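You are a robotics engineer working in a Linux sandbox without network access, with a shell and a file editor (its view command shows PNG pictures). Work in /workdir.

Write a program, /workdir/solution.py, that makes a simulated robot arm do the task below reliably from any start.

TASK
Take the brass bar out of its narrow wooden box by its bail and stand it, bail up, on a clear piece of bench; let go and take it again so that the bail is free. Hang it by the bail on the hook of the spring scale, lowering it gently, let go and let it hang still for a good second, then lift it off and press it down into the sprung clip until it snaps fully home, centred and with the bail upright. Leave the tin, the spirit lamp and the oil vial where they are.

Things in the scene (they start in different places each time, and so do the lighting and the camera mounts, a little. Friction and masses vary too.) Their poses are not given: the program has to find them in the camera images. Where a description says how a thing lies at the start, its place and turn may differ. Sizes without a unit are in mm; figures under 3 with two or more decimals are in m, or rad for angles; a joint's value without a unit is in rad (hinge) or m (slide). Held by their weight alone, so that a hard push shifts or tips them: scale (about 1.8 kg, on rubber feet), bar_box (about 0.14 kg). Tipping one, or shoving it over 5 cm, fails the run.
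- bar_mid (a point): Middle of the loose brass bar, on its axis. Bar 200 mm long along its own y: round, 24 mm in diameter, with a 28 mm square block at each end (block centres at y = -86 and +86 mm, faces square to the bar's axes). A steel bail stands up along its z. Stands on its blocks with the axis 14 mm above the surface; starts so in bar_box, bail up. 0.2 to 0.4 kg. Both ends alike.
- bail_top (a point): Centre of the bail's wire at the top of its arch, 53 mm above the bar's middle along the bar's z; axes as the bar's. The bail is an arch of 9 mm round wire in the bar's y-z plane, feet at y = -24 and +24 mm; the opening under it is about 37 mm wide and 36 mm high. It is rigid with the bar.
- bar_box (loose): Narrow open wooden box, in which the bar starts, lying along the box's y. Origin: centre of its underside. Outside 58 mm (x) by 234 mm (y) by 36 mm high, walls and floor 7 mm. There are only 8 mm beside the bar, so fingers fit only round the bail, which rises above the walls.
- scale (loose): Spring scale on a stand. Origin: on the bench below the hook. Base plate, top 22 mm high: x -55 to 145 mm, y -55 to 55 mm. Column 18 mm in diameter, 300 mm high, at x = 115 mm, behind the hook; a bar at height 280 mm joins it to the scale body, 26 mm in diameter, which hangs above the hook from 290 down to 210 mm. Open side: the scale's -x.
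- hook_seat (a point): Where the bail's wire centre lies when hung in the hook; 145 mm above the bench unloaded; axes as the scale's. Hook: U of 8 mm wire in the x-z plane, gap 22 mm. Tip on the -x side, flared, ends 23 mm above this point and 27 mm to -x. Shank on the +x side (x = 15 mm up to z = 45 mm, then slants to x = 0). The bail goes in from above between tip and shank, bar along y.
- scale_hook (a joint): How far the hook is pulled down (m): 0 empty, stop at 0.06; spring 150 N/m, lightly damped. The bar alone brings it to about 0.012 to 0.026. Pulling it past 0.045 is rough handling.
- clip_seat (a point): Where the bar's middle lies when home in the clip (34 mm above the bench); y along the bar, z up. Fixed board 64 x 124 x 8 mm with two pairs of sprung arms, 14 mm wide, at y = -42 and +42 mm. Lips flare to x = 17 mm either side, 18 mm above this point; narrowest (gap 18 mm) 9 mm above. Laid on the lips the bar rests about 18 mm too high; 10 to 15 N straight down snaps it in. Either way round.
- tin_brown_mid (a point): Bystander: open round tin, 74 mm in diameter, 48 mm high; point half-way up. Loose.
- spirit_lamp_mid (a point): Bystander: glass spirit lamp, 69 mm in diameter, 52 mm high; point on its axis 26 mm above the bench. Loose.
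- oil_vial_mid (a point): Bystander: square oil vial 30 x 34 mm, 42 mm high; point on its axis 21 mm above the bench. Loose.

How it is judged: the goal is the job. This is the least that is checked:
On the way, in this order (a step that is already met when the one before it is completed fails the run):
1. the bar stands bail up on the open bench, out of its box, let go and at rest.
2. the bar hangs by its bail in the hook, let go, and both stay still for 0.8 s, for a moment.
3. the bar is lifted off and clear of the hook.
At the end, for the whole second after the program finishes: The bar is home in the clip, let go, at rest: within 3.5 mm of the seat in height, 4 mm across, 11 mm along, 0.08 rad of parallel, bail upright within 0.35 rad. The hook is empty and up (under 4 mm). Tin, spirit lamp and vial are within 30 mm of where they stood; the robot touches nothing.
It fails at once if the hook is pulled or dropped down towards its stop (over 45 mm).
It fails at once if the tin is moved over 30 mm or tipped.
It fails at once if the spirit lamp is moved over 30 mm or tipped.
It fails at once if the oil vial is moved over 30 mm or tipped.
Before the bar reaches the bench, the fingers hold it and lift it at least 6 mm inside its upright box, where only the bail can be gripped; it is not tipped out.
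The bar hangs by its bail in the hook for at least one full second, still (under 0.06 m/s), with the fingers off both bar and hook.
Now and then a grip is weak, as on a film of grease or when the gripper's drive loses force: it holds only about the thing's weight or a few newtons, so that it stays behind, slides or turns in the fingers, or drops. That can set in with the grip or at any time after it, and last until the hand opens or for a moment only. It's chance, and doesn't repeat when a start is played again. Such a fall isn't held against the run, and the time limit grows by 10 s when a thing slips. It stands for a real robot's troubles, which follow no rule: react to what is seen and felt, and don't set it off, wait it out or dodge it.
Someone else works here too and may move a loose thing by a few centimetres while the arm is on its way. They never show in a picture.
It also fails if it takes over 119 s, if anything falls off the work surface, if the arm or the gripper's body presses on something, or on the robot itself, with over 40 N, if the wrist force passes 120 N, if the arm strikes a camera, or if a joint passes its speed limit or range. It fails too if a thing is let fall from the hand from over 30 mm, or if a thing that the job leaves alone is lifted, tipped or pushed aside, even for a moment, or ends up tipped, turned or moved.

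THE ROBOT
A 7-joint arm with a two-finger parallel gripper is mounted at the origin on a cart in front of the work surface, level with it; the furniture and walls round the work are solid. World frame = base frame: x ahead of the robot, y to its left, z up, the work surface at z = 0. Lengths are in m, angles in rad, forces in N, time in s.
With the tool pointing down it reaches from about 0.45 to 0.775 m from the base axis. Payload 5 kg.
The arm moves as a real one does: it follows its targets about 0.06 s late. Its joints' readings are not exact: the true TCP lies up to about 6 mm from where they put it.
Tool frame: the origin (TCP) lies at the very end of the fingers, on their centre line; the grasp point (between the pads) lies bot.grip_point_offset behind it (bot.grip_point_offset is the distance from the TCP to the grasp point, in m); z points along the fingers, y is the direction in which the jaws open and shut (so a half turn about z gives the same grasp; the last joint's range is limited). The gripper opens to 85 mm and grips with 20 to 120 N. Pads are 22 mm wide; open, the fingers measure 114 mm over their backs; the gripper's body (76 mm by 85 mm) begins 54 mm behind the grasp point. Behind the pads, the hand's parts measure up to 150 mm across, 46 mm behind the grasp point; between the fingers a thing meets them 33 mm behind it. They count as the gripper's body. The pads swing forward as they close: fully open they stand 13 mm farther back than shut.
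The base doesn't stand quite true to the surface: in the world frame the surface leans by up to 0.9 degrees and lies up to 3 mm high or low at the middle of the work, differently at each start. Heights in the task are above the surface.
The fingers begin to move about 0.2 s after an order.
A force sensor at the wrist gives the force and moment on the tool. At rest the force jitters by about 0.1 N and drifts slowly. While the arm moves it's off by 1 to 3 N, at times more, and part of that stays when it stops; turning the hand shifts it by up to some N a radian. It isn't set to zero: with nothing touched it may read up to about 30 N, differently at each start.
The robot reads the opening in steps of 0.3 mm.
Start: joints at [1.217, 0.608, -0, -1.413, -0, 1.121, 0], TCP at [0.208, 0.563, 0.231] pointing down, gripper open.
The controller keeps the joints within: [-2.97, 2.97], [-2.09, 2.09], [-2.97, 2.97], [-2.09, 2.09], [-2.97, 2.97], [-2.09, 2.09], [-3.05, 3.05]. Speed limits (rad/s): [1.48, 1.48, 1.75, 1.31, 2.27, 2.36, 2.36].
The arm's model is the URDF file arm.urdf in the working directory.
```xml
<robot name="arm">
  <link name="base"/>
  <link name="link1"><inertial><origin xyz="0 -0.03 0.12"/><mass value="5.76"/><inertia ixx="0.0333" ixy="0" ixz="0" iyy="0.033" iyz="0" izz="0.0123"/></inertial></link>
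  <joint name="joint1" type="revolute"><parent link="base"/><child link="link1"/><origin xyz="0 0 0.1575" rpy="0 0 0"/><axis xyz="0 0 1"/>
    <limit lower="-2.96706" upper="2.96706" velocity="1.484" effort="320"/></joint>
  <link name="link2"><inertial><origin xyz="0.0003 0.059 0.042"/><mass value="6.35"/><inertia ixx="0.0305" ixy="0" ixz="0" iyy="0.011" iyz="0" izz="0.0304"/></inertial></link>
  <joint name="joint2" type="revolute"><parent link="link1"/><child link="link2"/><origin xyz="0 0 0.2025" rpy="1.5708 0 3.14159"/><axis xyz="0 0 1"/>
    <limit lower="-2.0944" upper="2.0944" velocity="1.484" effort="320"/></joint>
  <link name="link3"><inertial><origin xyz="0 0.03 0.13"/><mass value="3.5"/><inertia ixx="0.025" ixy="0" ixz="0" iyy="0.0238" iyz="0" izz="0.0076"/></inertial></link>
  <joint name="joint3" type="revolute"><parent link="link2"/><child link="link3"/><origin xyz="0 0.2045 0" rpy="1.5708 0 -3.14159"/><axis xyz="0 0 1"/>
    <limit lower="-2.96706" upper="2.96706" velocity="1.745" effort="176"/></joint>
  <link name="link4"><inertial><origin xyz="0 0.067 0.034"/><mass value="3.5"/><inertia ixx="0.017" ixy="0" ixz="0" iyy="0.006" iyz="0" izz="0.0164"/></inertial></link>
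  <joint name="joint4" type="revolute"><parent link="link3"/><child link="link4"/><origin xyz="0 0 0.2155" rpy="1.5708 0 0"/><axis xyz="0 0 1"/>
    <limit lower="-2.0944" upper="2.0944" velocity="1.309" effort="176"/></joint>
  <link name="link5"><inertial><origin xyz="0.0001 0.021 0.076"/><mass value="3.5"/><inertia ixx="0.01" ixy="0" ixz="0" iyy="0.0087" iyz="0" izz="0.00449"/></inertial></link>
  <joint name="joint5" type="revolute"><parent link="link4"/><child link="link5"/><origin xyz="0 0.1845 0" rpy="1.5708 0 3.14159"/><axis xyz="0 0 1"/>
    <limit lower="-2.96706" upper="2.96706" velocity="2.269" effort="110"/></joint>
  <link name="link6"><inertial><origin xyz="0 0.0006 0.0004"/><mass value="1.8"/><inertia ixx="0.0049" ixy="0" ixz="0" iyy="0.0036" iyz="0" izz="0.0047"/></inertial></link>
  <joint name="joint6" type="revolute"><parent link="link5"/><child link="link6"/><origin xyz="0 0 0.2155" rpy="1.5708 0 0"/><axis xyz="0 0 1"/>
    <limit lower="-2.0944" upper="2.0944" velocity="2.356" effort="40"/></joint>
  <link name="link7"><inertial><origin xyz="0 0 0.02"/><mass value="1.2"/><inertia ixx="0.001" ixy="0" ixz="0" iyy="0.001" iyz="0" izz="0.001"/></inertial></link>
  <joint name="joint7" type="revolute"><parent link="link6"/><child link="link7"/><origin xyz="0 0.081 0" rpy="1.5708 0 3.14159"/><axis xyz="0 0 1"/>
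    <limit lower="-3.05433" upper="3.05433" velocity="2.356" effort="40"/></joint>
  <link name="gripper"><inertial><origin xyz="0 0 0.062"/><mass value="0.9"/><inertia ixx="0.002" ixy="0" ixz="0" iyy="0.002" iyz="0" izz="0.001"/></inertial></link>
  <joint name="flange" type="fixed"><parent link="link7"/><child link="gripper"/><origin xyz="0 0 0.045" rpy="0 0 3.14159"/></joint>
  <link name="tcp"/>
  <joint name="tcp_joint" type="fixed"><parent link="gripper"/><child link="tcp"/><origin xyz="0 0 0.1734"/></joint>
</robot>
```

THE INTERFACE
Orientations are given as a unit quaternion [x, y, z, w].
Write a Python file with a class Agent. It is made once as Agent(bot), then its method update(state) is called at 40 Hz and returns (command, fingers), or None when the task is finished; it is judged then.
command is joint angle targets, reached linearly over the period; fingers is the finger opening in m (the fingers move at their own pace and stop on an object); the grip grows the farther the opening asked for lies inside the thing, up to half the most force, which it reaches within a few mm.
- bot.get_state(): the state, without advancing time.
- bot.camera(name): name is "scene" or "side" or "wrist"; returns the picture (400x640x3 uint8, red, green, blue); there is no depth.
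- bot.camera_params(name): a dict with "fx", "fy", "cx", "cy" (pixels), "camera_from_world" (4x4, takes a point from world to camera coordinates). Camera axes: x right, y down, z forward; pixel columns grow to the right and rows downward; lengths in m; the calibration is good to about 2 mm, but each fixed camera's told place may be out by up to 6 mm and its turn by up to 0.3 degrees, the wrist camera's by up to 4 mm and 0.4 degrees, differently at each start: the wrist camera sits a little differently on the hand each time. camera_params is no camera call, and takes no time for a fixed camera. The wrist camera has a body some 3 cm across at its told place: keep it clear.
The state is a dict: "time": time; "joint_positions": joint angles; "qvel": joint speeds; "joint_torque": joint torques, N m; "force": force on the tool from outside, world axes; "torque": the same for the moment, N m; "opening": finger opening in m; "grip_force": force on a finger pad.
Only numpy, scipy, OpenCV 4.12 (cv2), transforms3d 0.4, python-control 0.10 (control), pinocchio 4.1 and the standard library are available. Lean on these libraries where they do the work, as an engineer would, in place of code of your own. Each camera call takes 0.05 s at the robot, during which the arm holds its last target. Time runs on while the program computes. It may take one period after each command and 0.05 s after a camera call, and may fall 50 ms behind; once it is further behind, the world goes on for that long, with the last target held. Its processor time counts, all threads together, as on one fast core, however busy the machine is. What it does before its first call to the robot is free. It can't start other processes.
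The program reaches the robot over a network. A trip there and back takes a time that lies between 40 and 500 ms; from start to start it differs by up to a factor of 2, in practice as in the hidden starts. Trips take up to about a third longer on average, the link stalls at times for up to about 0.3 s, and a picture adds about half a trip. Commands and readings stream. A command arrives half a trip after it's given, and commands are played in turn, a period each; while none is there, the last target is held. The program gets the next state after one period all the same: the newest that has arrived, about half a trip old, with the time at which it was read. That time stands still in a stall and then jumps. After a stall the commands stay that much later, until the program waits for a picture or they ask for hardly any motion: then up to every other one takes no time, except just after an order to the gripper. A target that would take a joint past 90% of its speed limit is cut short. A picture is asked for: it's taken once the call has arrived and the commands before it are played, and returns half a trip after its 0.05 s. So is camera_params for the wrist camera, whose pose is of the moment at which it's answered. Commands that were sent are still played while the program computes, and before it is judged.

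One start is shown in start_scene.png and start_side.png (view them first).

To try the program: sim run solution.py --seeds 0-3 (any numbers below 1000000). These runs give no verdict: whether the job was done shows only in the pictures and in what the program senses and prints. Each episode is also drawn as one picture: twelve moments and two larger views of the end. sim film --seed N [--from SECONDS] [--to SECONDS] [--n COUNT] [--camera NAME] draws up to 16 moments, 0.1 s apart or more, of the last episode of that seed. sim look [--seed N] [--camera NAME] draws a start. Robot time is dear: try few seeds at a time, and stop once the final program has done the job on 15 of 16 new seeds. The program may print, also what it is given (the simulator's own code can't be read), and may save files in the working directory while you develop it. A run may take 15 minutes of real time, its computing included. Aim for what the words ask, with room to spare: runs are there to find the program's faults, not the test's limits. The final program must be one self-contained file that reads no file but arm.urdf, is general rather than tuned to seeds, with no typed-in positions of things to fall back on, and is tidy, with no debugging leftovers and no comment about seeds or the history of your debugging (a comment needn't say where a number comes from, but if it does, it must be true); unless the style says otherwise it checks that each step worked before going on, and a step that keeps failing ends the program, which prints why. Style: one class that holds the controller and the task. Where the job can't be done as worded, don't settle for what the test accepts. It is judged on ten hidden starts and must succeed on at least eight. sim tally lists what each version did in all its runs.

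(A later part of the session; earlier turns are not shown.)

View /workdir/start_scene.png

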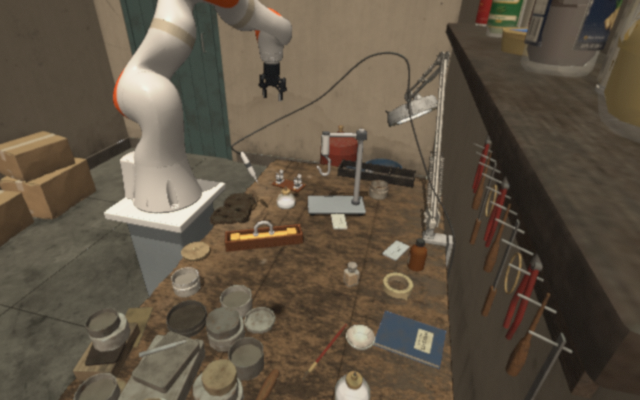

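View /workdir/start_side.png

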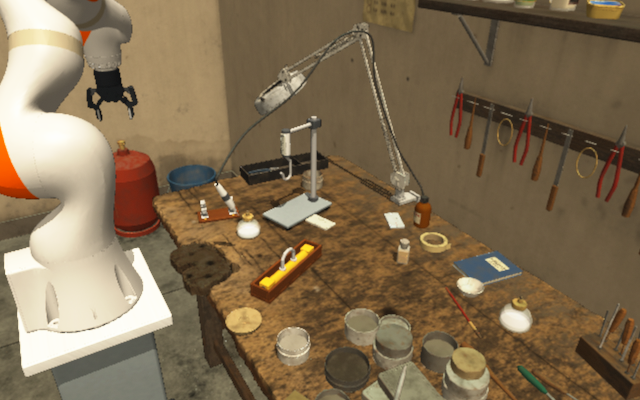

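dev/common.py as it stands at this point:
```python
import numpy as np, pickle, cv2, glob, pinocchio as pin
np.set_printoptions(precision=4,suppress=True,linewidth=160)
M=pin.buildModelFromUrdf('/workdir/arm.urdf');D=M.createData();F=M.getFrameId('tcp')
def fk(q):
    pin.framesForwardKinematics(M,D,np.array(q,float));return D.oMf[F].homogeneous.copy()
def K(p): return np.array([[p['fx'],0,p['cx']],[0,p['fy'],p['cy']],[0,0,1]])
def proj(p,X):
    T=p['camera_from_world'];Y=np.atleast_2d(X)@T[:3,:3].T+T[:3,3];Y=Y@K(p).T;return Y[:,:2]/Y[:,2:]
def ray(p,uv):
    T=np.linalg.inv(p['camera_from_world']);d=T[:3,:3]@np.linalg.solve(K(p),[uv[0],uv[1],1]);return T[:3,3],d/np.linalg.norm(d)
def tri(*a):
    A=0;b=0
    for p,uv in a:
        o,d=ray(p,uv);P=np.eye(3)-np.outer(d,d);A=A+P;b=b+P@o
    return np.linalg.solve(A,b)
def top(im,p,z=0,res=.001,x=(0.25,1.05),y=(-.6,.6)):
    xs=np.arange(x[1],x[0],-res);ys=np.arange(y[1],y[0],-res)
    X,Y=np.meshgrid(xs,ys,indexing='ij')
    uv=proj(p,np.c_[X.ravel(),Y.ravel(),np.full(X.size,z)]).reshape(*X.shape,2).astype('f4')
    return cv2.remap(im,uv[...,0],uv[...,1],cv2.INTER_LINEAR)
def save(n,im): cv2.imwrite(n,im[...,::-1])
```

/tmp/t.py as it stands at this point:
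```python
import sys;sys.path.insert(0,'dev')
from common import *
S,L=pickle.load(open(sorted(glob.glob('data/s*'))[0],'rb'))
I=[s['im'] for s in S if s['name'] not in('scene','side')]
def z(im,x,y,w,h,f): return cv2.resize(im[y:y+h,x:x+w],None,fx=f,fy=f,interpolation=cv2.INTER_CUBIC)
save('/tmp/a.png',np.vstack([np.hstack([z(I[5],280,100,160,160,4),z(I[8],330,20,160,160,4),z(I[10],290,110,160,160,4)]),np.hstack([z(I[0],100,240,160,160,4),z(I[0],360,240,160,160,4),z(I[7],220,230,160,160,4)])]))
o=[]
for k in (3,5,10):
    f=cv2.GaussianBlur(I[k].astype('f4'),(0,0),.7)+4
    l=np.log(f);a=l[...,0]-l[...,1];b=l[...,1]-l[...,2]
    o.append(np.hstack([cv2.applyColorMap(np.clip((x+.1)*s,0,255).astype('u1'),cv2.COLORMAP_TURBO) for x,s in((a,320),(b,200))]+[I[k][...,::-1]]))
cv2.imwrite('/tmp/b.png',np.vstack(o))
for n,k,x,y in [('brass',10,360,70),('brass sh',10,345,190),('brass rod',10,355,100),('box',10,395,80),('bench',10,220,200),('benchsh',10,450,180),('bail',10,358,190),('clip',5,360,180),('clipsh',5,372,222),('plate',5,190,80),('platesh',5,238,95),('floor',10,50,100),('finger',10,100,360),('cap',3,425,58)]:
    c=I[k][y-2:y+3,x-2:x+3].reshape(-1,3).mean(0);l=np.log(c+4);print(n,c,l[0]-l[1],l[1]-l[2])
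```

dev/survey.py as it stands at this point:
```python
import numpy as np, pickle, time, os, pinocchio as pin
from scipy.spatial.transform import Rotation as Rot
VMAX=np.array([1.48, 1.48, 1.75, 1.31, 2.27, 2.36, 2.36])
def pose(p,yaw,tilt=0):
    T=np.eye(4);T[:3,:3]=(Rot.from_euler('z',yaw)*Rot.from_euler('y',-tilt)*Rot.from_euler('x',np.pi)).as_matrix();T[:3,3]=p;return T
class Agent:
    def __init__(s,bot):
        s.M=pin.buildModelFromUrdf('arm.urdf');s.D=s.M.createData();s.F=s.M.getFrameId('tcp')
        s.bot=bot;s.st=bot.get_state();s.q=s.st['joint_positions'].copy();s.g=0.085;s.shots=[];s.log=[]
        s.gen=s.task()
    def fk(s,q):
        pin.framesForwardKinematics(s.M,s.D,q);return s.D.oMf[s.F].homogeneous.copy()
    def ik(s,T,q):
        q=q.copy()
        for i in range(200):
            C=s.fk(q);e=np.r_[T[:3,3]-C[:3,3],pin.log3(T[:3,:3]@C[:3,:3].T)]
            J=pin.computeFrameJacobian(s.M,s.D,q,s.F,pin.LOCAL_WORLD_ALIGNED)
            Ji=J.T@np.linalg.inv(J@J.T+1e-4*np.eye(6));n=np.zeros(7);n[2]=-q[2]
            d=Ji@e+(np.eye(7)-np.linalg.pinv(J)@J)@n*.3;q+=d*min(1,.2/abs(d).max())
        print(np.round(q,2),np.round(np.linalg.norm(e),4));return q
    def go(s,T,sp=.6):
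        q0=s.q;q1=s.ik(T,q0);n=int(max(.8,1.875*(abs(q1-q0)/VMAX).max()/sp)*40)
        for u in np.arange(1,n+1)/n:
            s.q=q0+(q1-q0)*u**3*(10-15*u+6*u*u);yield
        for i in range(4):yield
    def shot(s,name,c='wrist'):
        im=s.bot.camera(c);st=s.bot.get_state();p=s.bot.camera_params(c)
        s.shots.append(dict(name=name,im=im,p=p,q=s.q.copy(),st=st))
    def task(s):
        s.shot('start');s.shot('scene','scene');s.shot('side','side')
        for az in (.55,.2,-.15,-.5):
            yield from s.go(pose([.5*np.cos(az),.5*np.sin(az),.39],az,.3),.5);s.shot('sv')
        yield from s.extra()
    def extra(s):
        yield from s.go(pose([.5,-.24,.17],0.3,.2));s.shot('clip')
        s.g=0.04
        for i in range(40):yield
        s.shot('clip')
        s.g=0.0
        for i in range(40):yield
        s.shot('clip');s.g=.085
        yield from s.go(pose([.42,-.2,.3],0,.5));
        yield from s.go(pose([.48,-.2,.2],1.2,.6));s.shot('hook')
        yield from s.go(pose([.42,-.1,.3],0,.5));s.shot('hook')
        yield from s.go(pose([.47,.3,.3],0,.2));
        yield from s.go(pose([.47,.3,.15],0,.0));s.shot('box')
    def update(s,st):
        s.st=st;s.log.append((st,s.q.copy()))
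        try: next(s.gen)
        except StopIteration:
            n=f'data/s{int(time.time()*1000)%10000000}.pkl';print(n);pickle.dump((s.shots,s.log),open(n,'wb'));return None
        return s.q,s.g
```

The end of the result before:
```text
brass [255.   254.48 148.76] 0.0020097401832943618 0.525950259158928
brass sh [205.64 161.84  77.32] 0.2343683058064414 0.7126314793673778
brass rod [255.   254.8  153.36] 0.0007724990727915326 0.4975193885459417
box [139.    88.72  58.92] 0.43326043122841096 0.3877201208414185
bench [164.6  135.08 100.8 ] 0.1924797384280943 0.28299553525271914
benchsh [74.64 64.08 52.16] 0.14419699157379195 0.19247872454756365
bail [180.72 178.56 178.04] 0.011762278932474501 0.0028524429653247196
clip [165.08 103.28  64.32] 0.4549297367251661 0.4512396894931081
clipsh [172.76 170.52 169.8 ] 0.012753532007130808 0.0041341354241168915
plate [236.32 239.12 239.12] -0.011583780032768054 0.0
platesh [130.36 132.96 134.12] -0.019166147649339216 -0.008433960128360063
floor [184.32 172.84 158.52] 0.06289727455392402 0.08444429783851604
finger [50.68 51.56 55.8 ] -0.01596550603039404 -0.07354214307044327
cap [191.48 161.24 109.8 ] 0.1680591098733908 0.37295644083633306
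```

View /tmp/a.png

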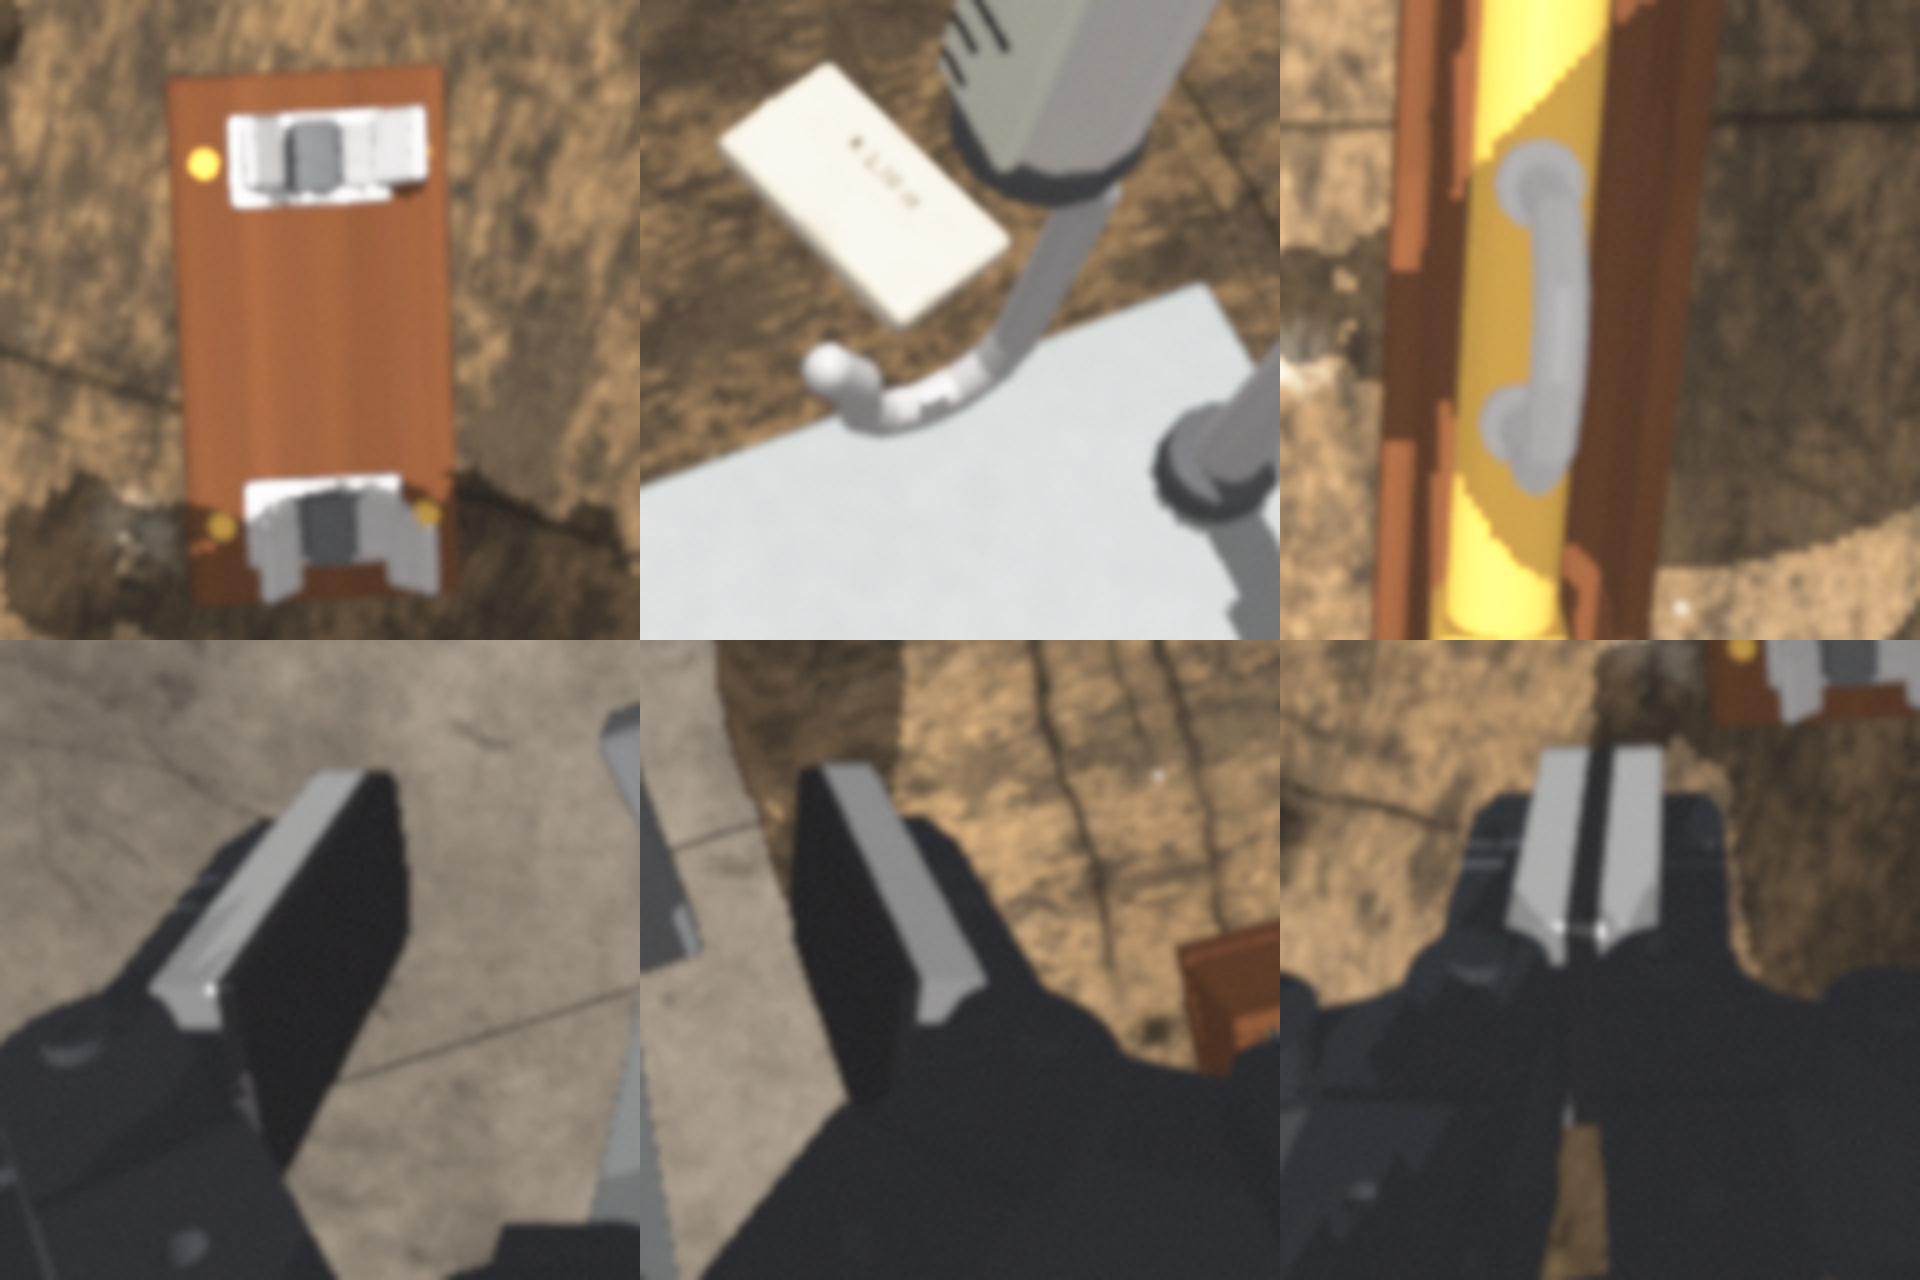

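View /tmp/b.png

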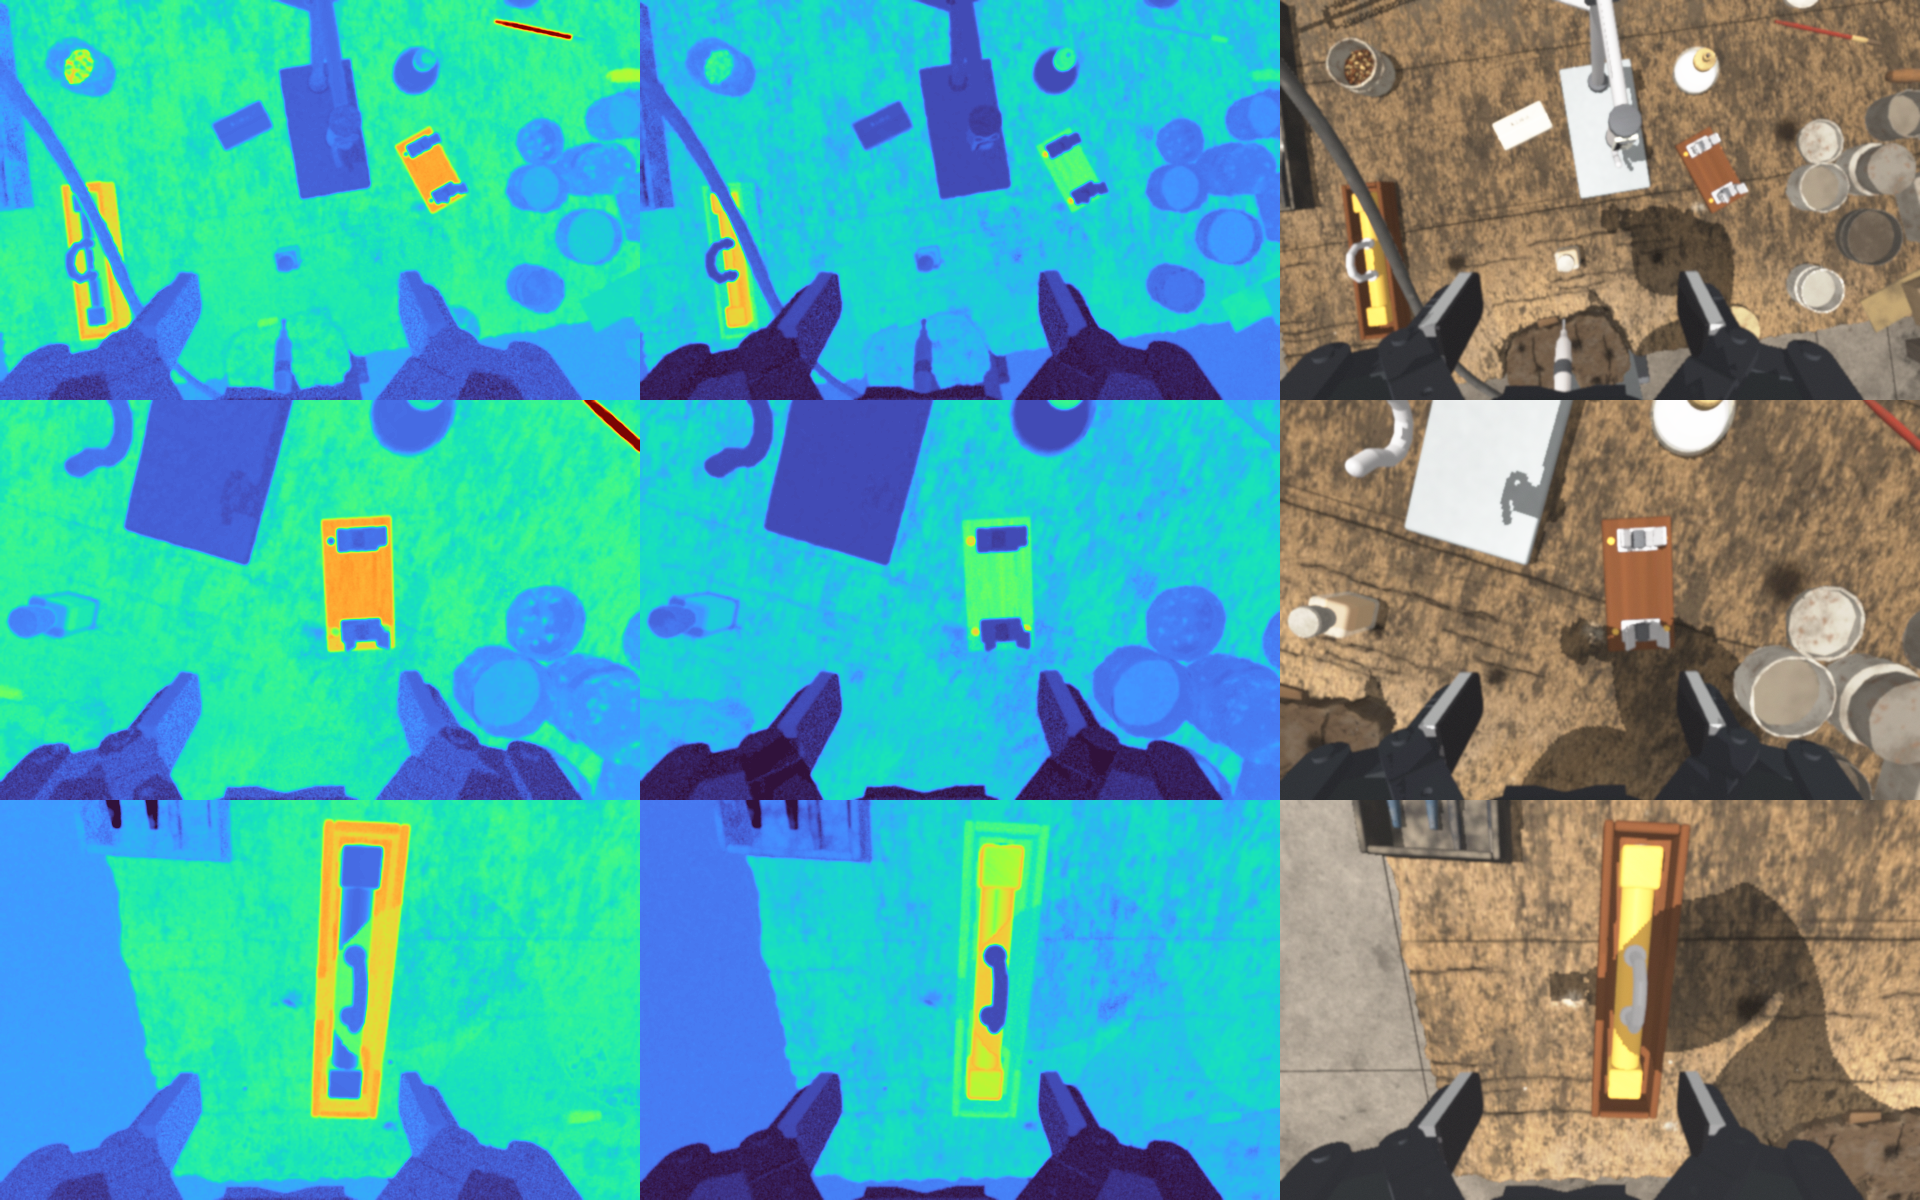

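```bash
cd /workdir; python - <<'E'
s=open('dev/survey.py').read()
a=s.index("        yield from s.go(pose([.5,-.24,.17]");b=s.index("    def update")
open('dev/survey2.py','w').write(s[:a]+"        yield\n"+s[b:])
open('dev/survey3.py','w').write(s[:a].replace("(.55,.2,-.15,-.5)","(.55,)")+"""        yield from s.go(pose([.48,.17,.12],1.57,.7));s.shot('bail')
        yield from s.go(pose([.48,.22,.13],1.57,.3));s.shot('bail')
        yield from s.go(pose([.54,.14,.2],0,0))
        yield from s.go(pose([.56,.02,.15],-1.57,1.1));s.shot('hook')
        yield from s.go(pose([.56,.0,.15],-1.57,.7));s.shot('hook')
        yield from s.go(pose([.52,-.02,.14],-1.57,.52));s.shot('hook')
"""+s[b:])
E
sed -i 's/        print(np.round(q,2),np.round(np.linalg.norm(e),4));return q/        return q/' dev/survey2.py
mv data/s*.pkl data/first.pkl
sim run dev/survey3.py --seeds 0; mv data/s*.pkl data/close.pkl; sim run dev/survey2.py --seeds 1-7
```

```text
seed 0: ran (19.81 s)
  peaks (forces smoothed over 0.04 s; joint_speed as a share of its limit): {'wrist_N': 3.03, 'joint_speed': 0.61}
  printed:
    [ 0.55  0.06 -0.   -1.77 -0.    1.01  0.  ] 0.0
    [-0.05  0.68  0.   -1.89  0.97  0.89 -2.38] 0.0
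    [ 0.27  0.58 -0.   -1.83  0.45  0.71 -1.65] 0.0
    [ 0.25  0.56 -0.   -1.59 -0.    1.    0.25] 0.0
    [ 0.47  1.02 -0.   -1.38 -0.92  1.51  2.49] 0.0
    [ 0.33  0.8   0.   -1.53 -0.72  1.19  2.31] 0.0
    [ 0.24  0.67  0.   -1.71 -0.61  0.99  2.22] 0.0
    data/s7596065.pkl
seed 0 drawn, picture: /workdir/pics/film_4_0.png
1 run
seed 1: ran (9.97 s)
  peaks (forces smoothed over 0.04 s; joint_speed as a share of its limit): {'wrist_N': 2.82, 'joint_speed': 0.5}
  printed:
    data/s7611916.pkl
seed 2: ran (9.25 s)
  peaks (forces smoothed over 0.04 s; joint_speed as a share of its limit): {'wrist_N': 2.98, 'joint_speed': 0.5}
  printed:
    data/s7611226.pkl
seed 3: ran (9.79 s)
  peaks (forces smoothed over 0.04 s; joint_speed as a share of its limit): {'wrist_N': 7.85, 'joint_speed': 0.5}
  printed:
    data/s7611527.pkl
seed 4: ran (9.94 s)
  peaks (forces smoothed over 0.04 s; joint_speed as a share of its limit): {'wrist_N': 7.22, 'joint_speed': 0.51}
  printed:
    data/s7613609.pkl
seed 5: ran (9.77 s)
  peaks (forces smoothed over 0.04 s; joint_speed as a share of its limit): {'wrist_N': 2.82, 'joint_speed': 0.5}
  printed:
    data/s7623329.pkl
seed 6: ran (9.59 s)
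  peaks (forces smoothed over 0.04 s; joint_speed as a share of its limit): {'wrist_N': 4.0, 'joint_speed': 0.5}
  printed:
    data/s7623315.pkl
seed 7: ran (8.8 s)
  peaks (forces smoothed over 0.04 s; joint_speed as a share of its limit): {'wrist_N': 2.49, 'joint_speed': 0.5}
  printed:
    data/s7623554.pkl
seed 1 drawn, picture: /workdir/pics/film_11_1.png
seed 2 drawn, picture: /workdir/pics/film_11_2.png
seed 3 drawn, picture: /workdir/pics/film_11_3.png
seed 4 drawn, picture: /workdir/pics/film_11_4.png
seed 5 drawn, picture: /workdir/pics/film_11_5.png
seed 6 drawn, picture: /workdir/pics/film_11_6.png
seed 7 drawn, picture: /workdir/pics/film_11_7.png
7 run
```

```bash
cd /workdir; cat > /tmp/t.py <<'E'
import sys;sys.path.insert(0,'dev')
from common import *
S,L=pickle.load(open('data/close.pkl','rb'))
I=[s['im'] for s in S if s['name'] in('bail','hook')]
I+= [I[0]*0]*(-len(I)%2)
save('/tmp/a.png',cv2.resize(np.vstack([np.hstack(I[i:i+2]) for i in range(0,len(I),2)]),None,fx=1.5,fy=1.5,interpolation=cv2.INTER_CUBIC))
o=[]
for f in sorted(glob.glob('data/s*')):
    S,L=pickle.load(open(f,'rb'));I=[s['im'] for s in S if s['name']=='sv']
    o.append(np.hstack(I))
    r=[]
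    for im in I:
        l=np.log(im[60:260,200:500].astype('f4')+4);r.append((np.median(l[...,0]-l[...,1]),np.median(l[...,1]-l[...,2])))
    print(f,np.array(r).ravel())
save('/tmp/b.png',cv2.resize(np.vstack(o),None,fx=.7,fy=.7,interpolation=cv2.INTER_AREA))
E
python /tmp/t.py
```

View /tmp/a.png

View /tmp/b.png

```text
data/s7611226.pkl [0.2121 0.2966 0.2105 0.2906 0.2113 0.293  0.2076 0.2904]
data/s7611527.pkl [0.1974 0.2902 0.1942 0.282  0.1964 0.2822 0.1911 0.2744]
data/s7611916.pkl [0.2373 0.3172 0.2281 0.2941 0.2384 0.3102 0.2372 0.3148]
data/s7613609.pkl [0.2113 0.2906 0.2116 0.2904 0.2204 0.3048 0.2129 0.2907]
data/s7623315.pkl [0.1992 0.298  0.1967 0.2906 0.1981 0.2937 0.1952 0.2903]
data/s7623329.pkl [0.2231 0.3311 0.2268 0.3247 0.2281 0.3285 0.2248 0.3293]
data/s7623554.pkl [0.2109 0.2838 0.2139 0.2877 0.2187 0.2985 0.2129 0.2877]
```

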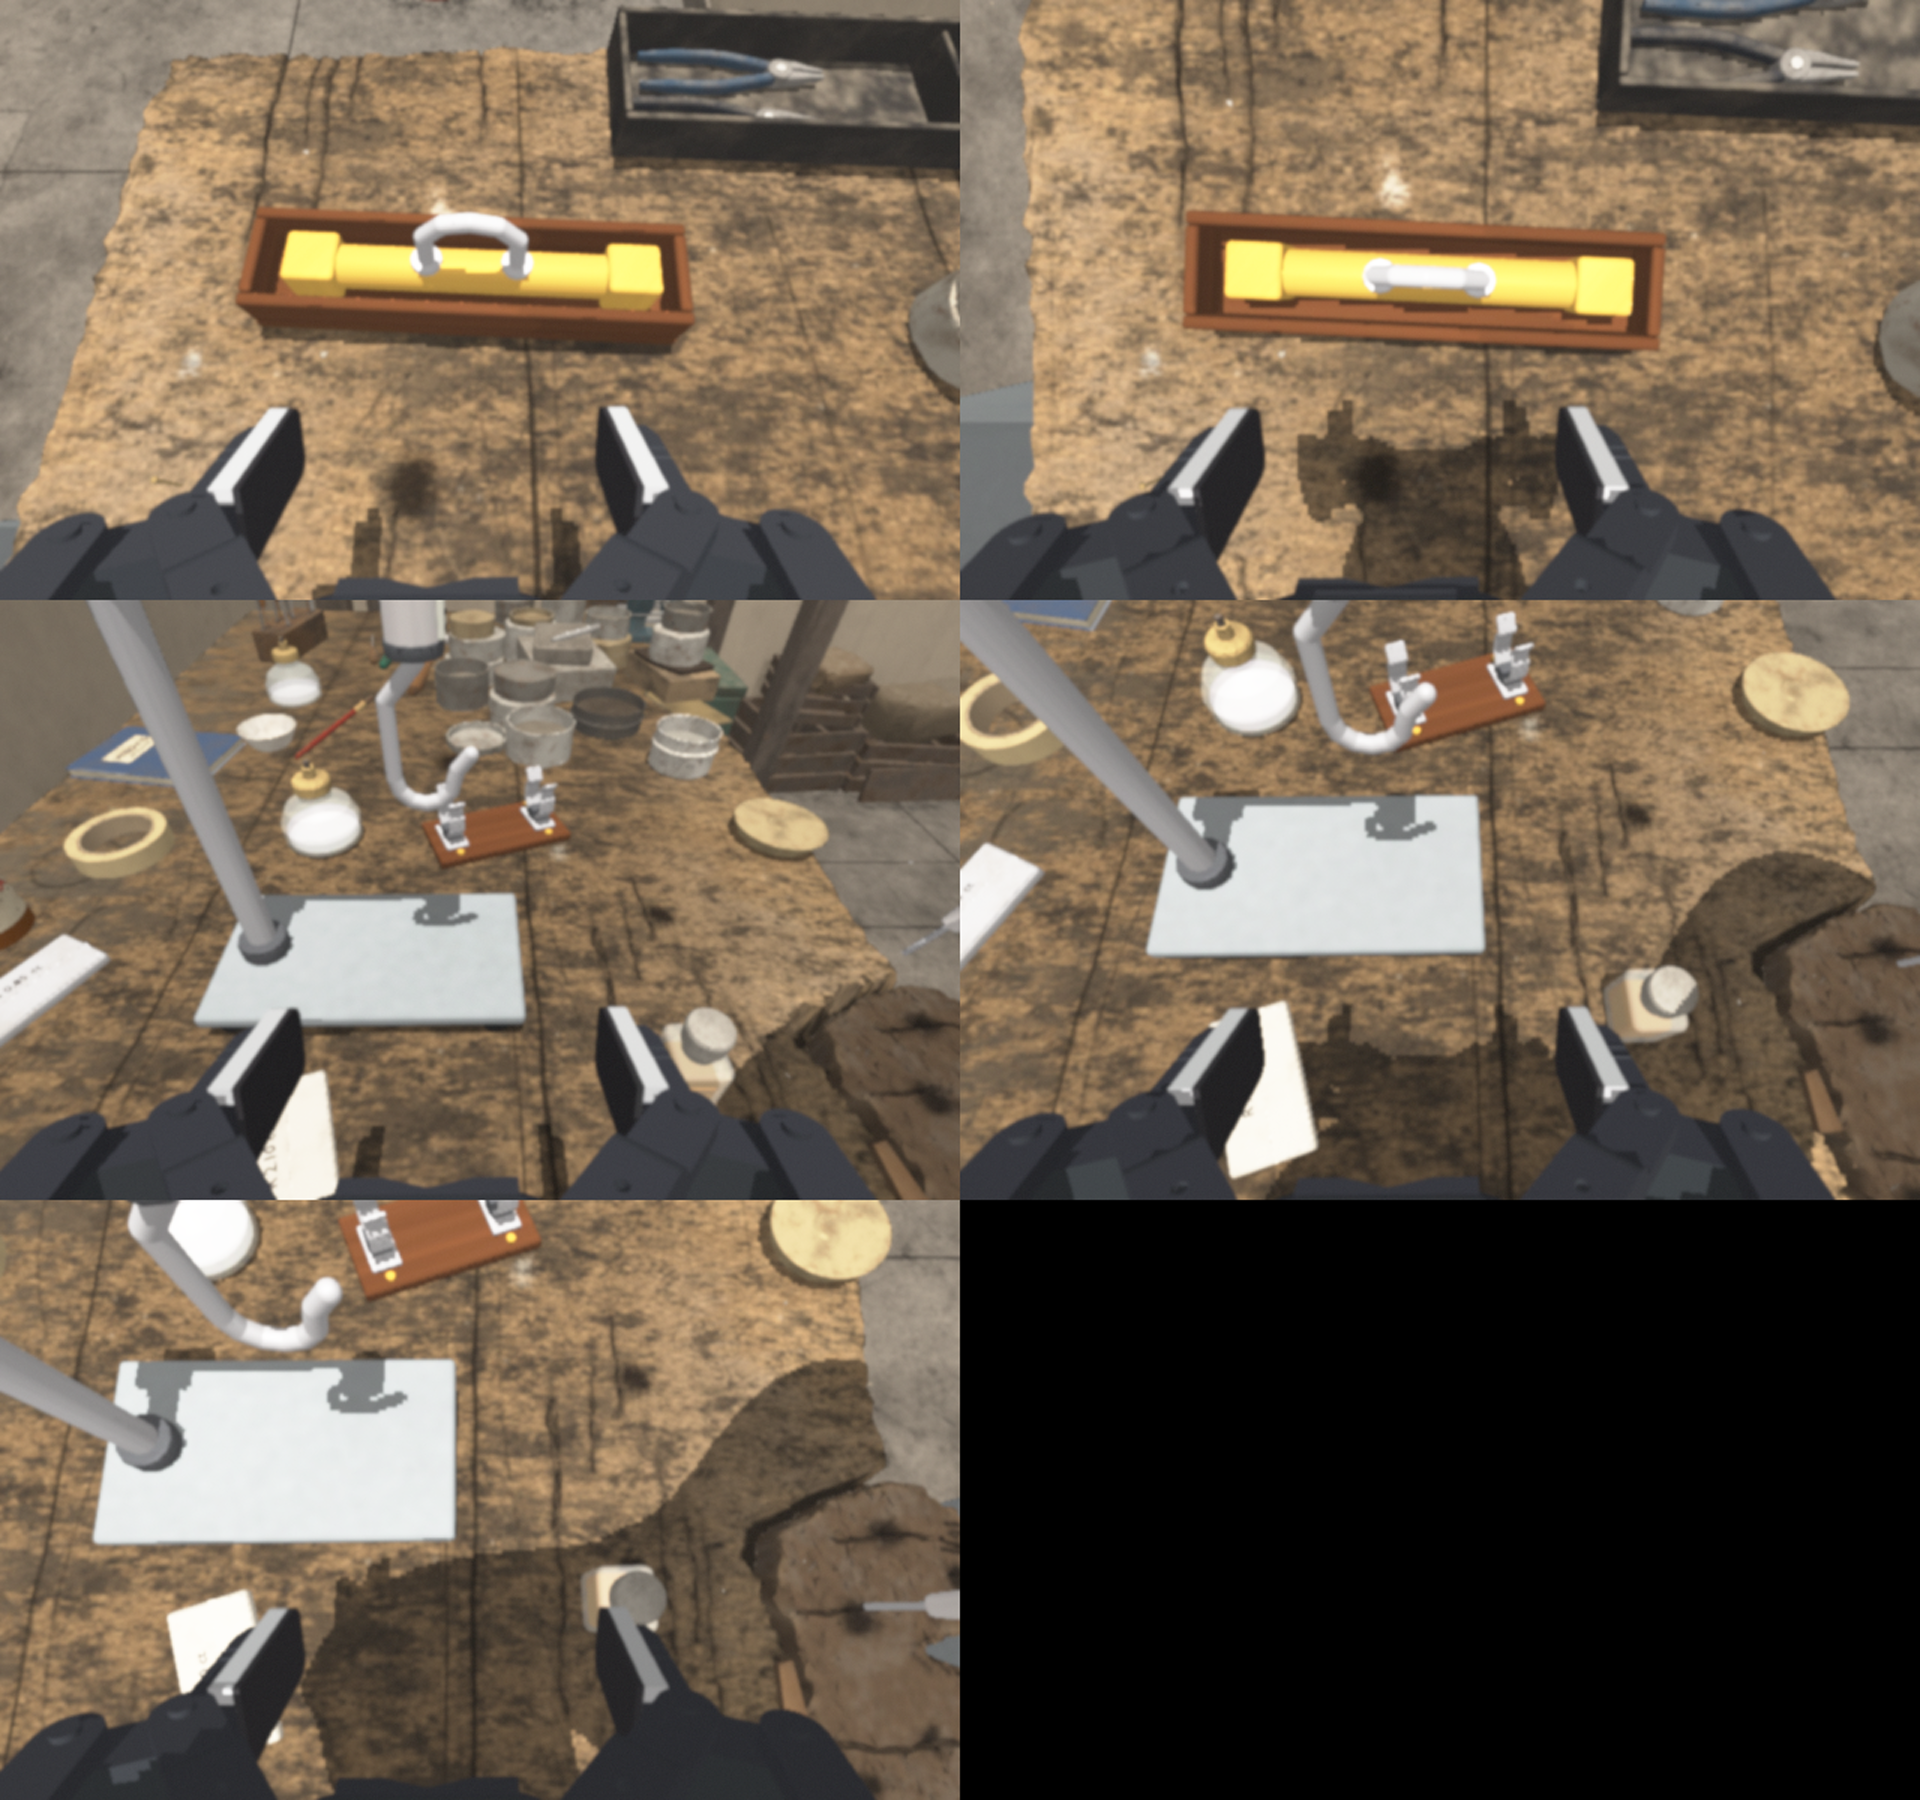

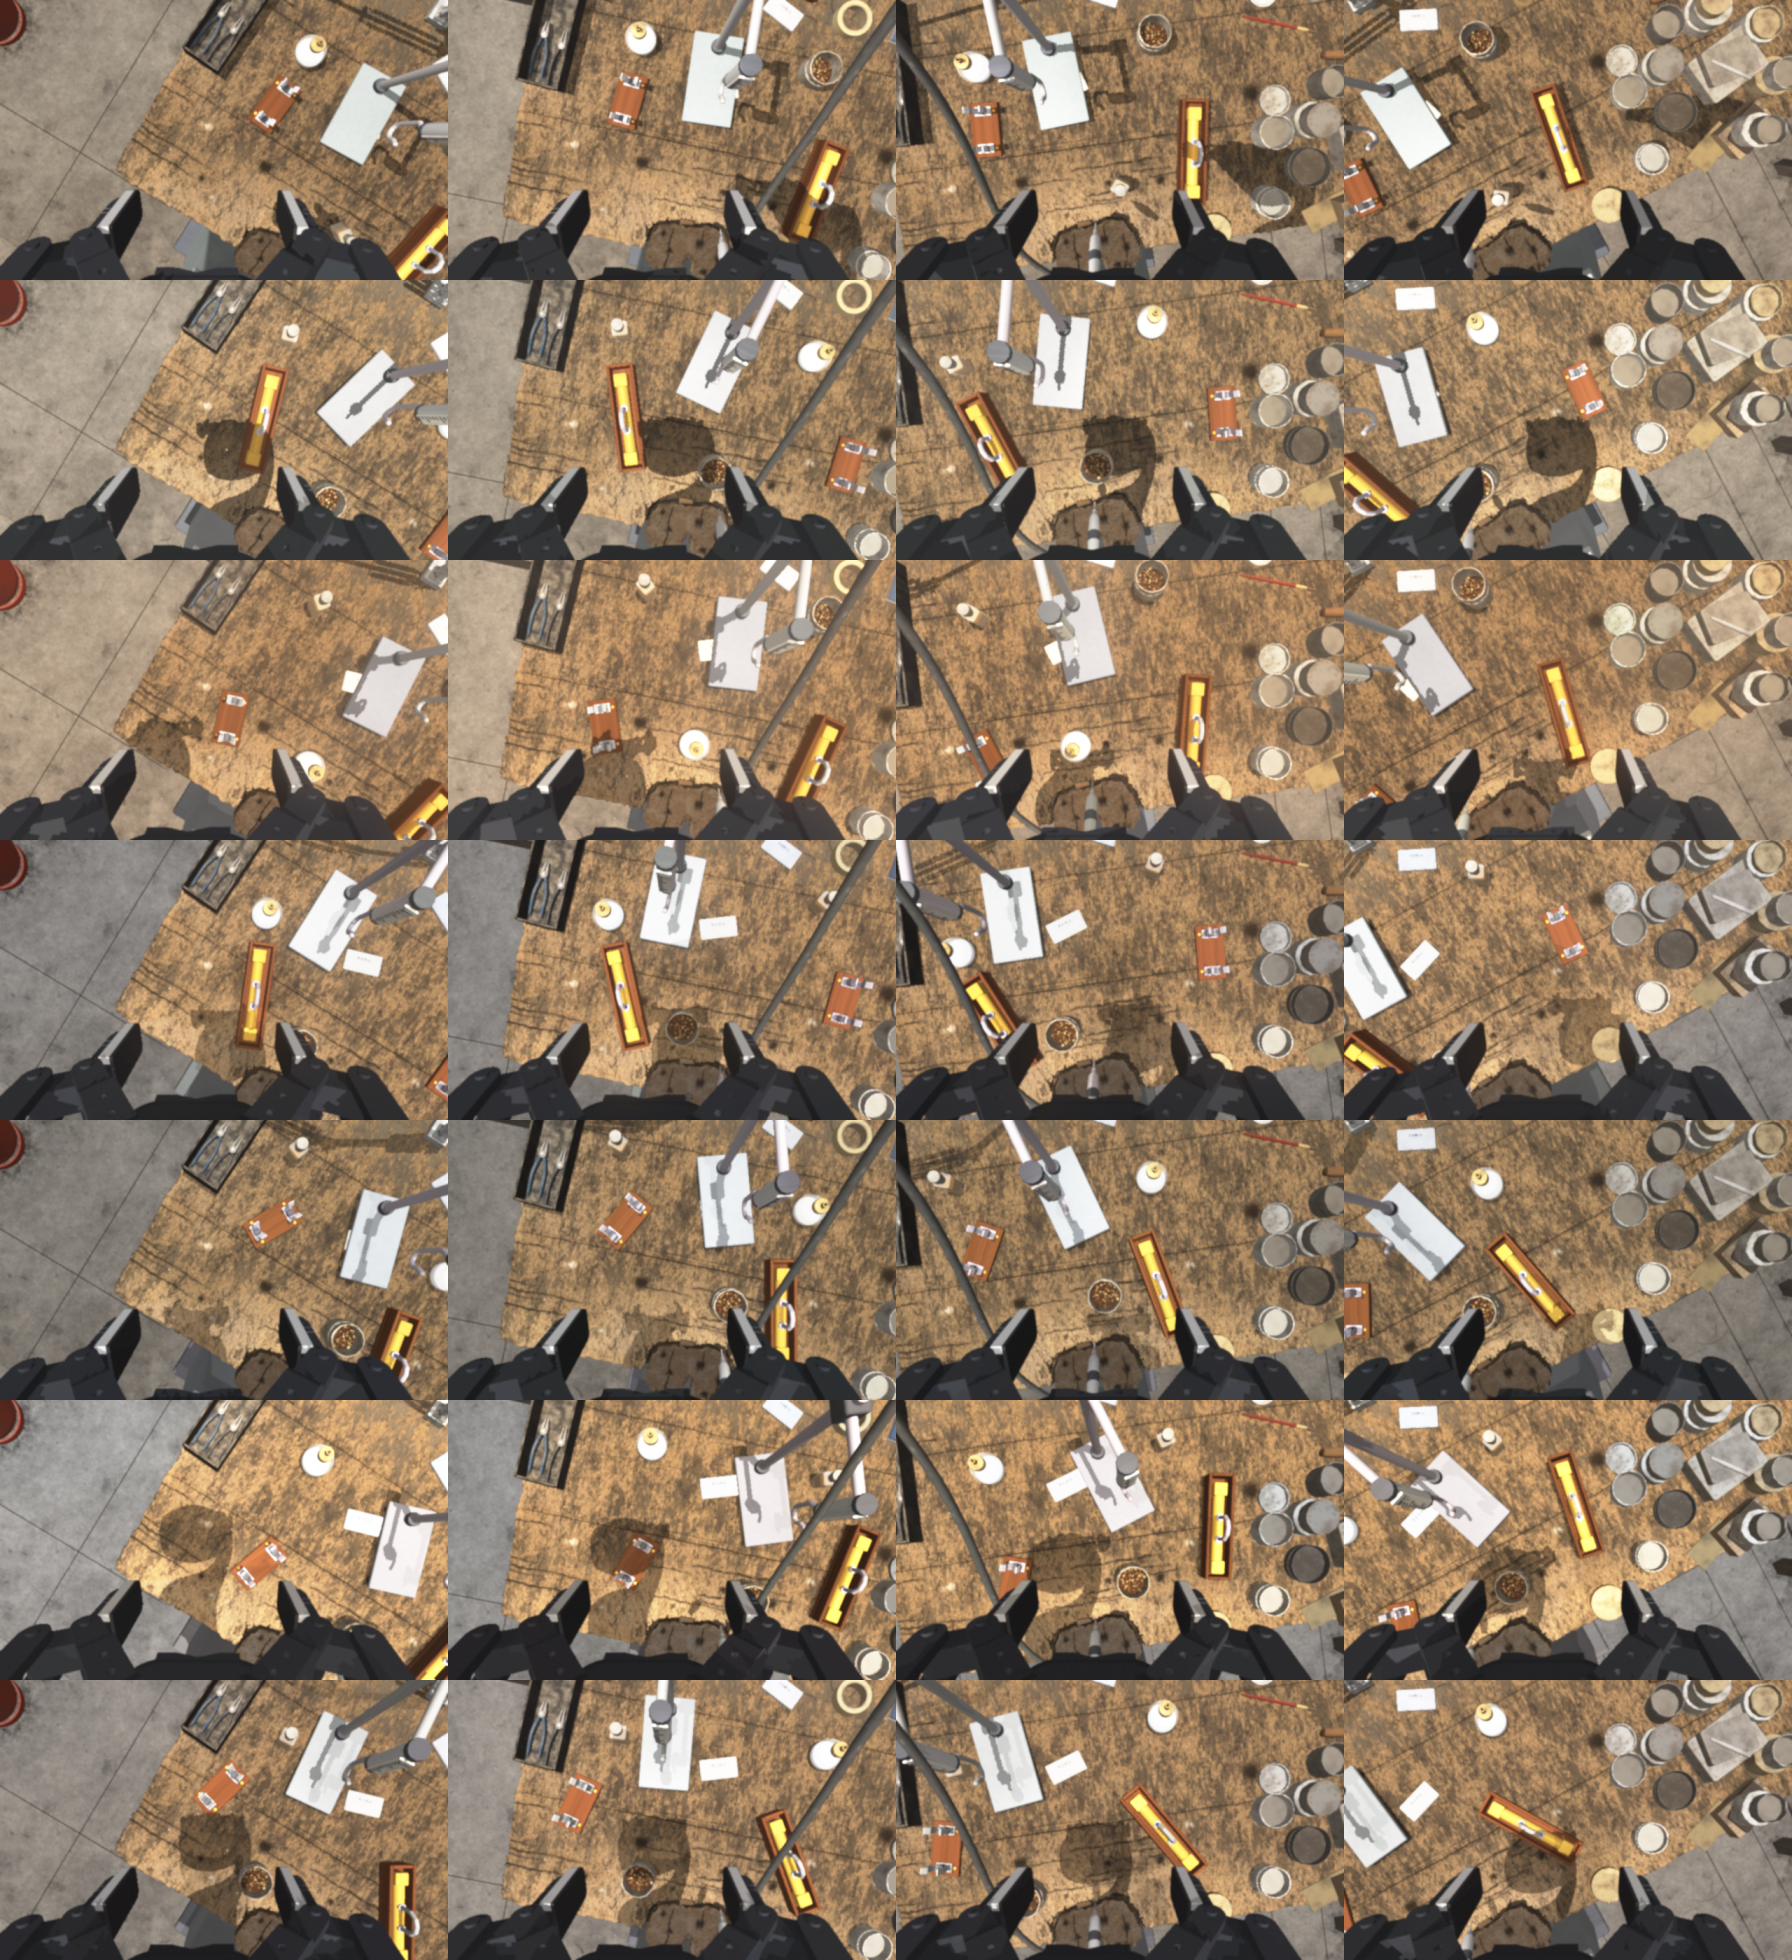

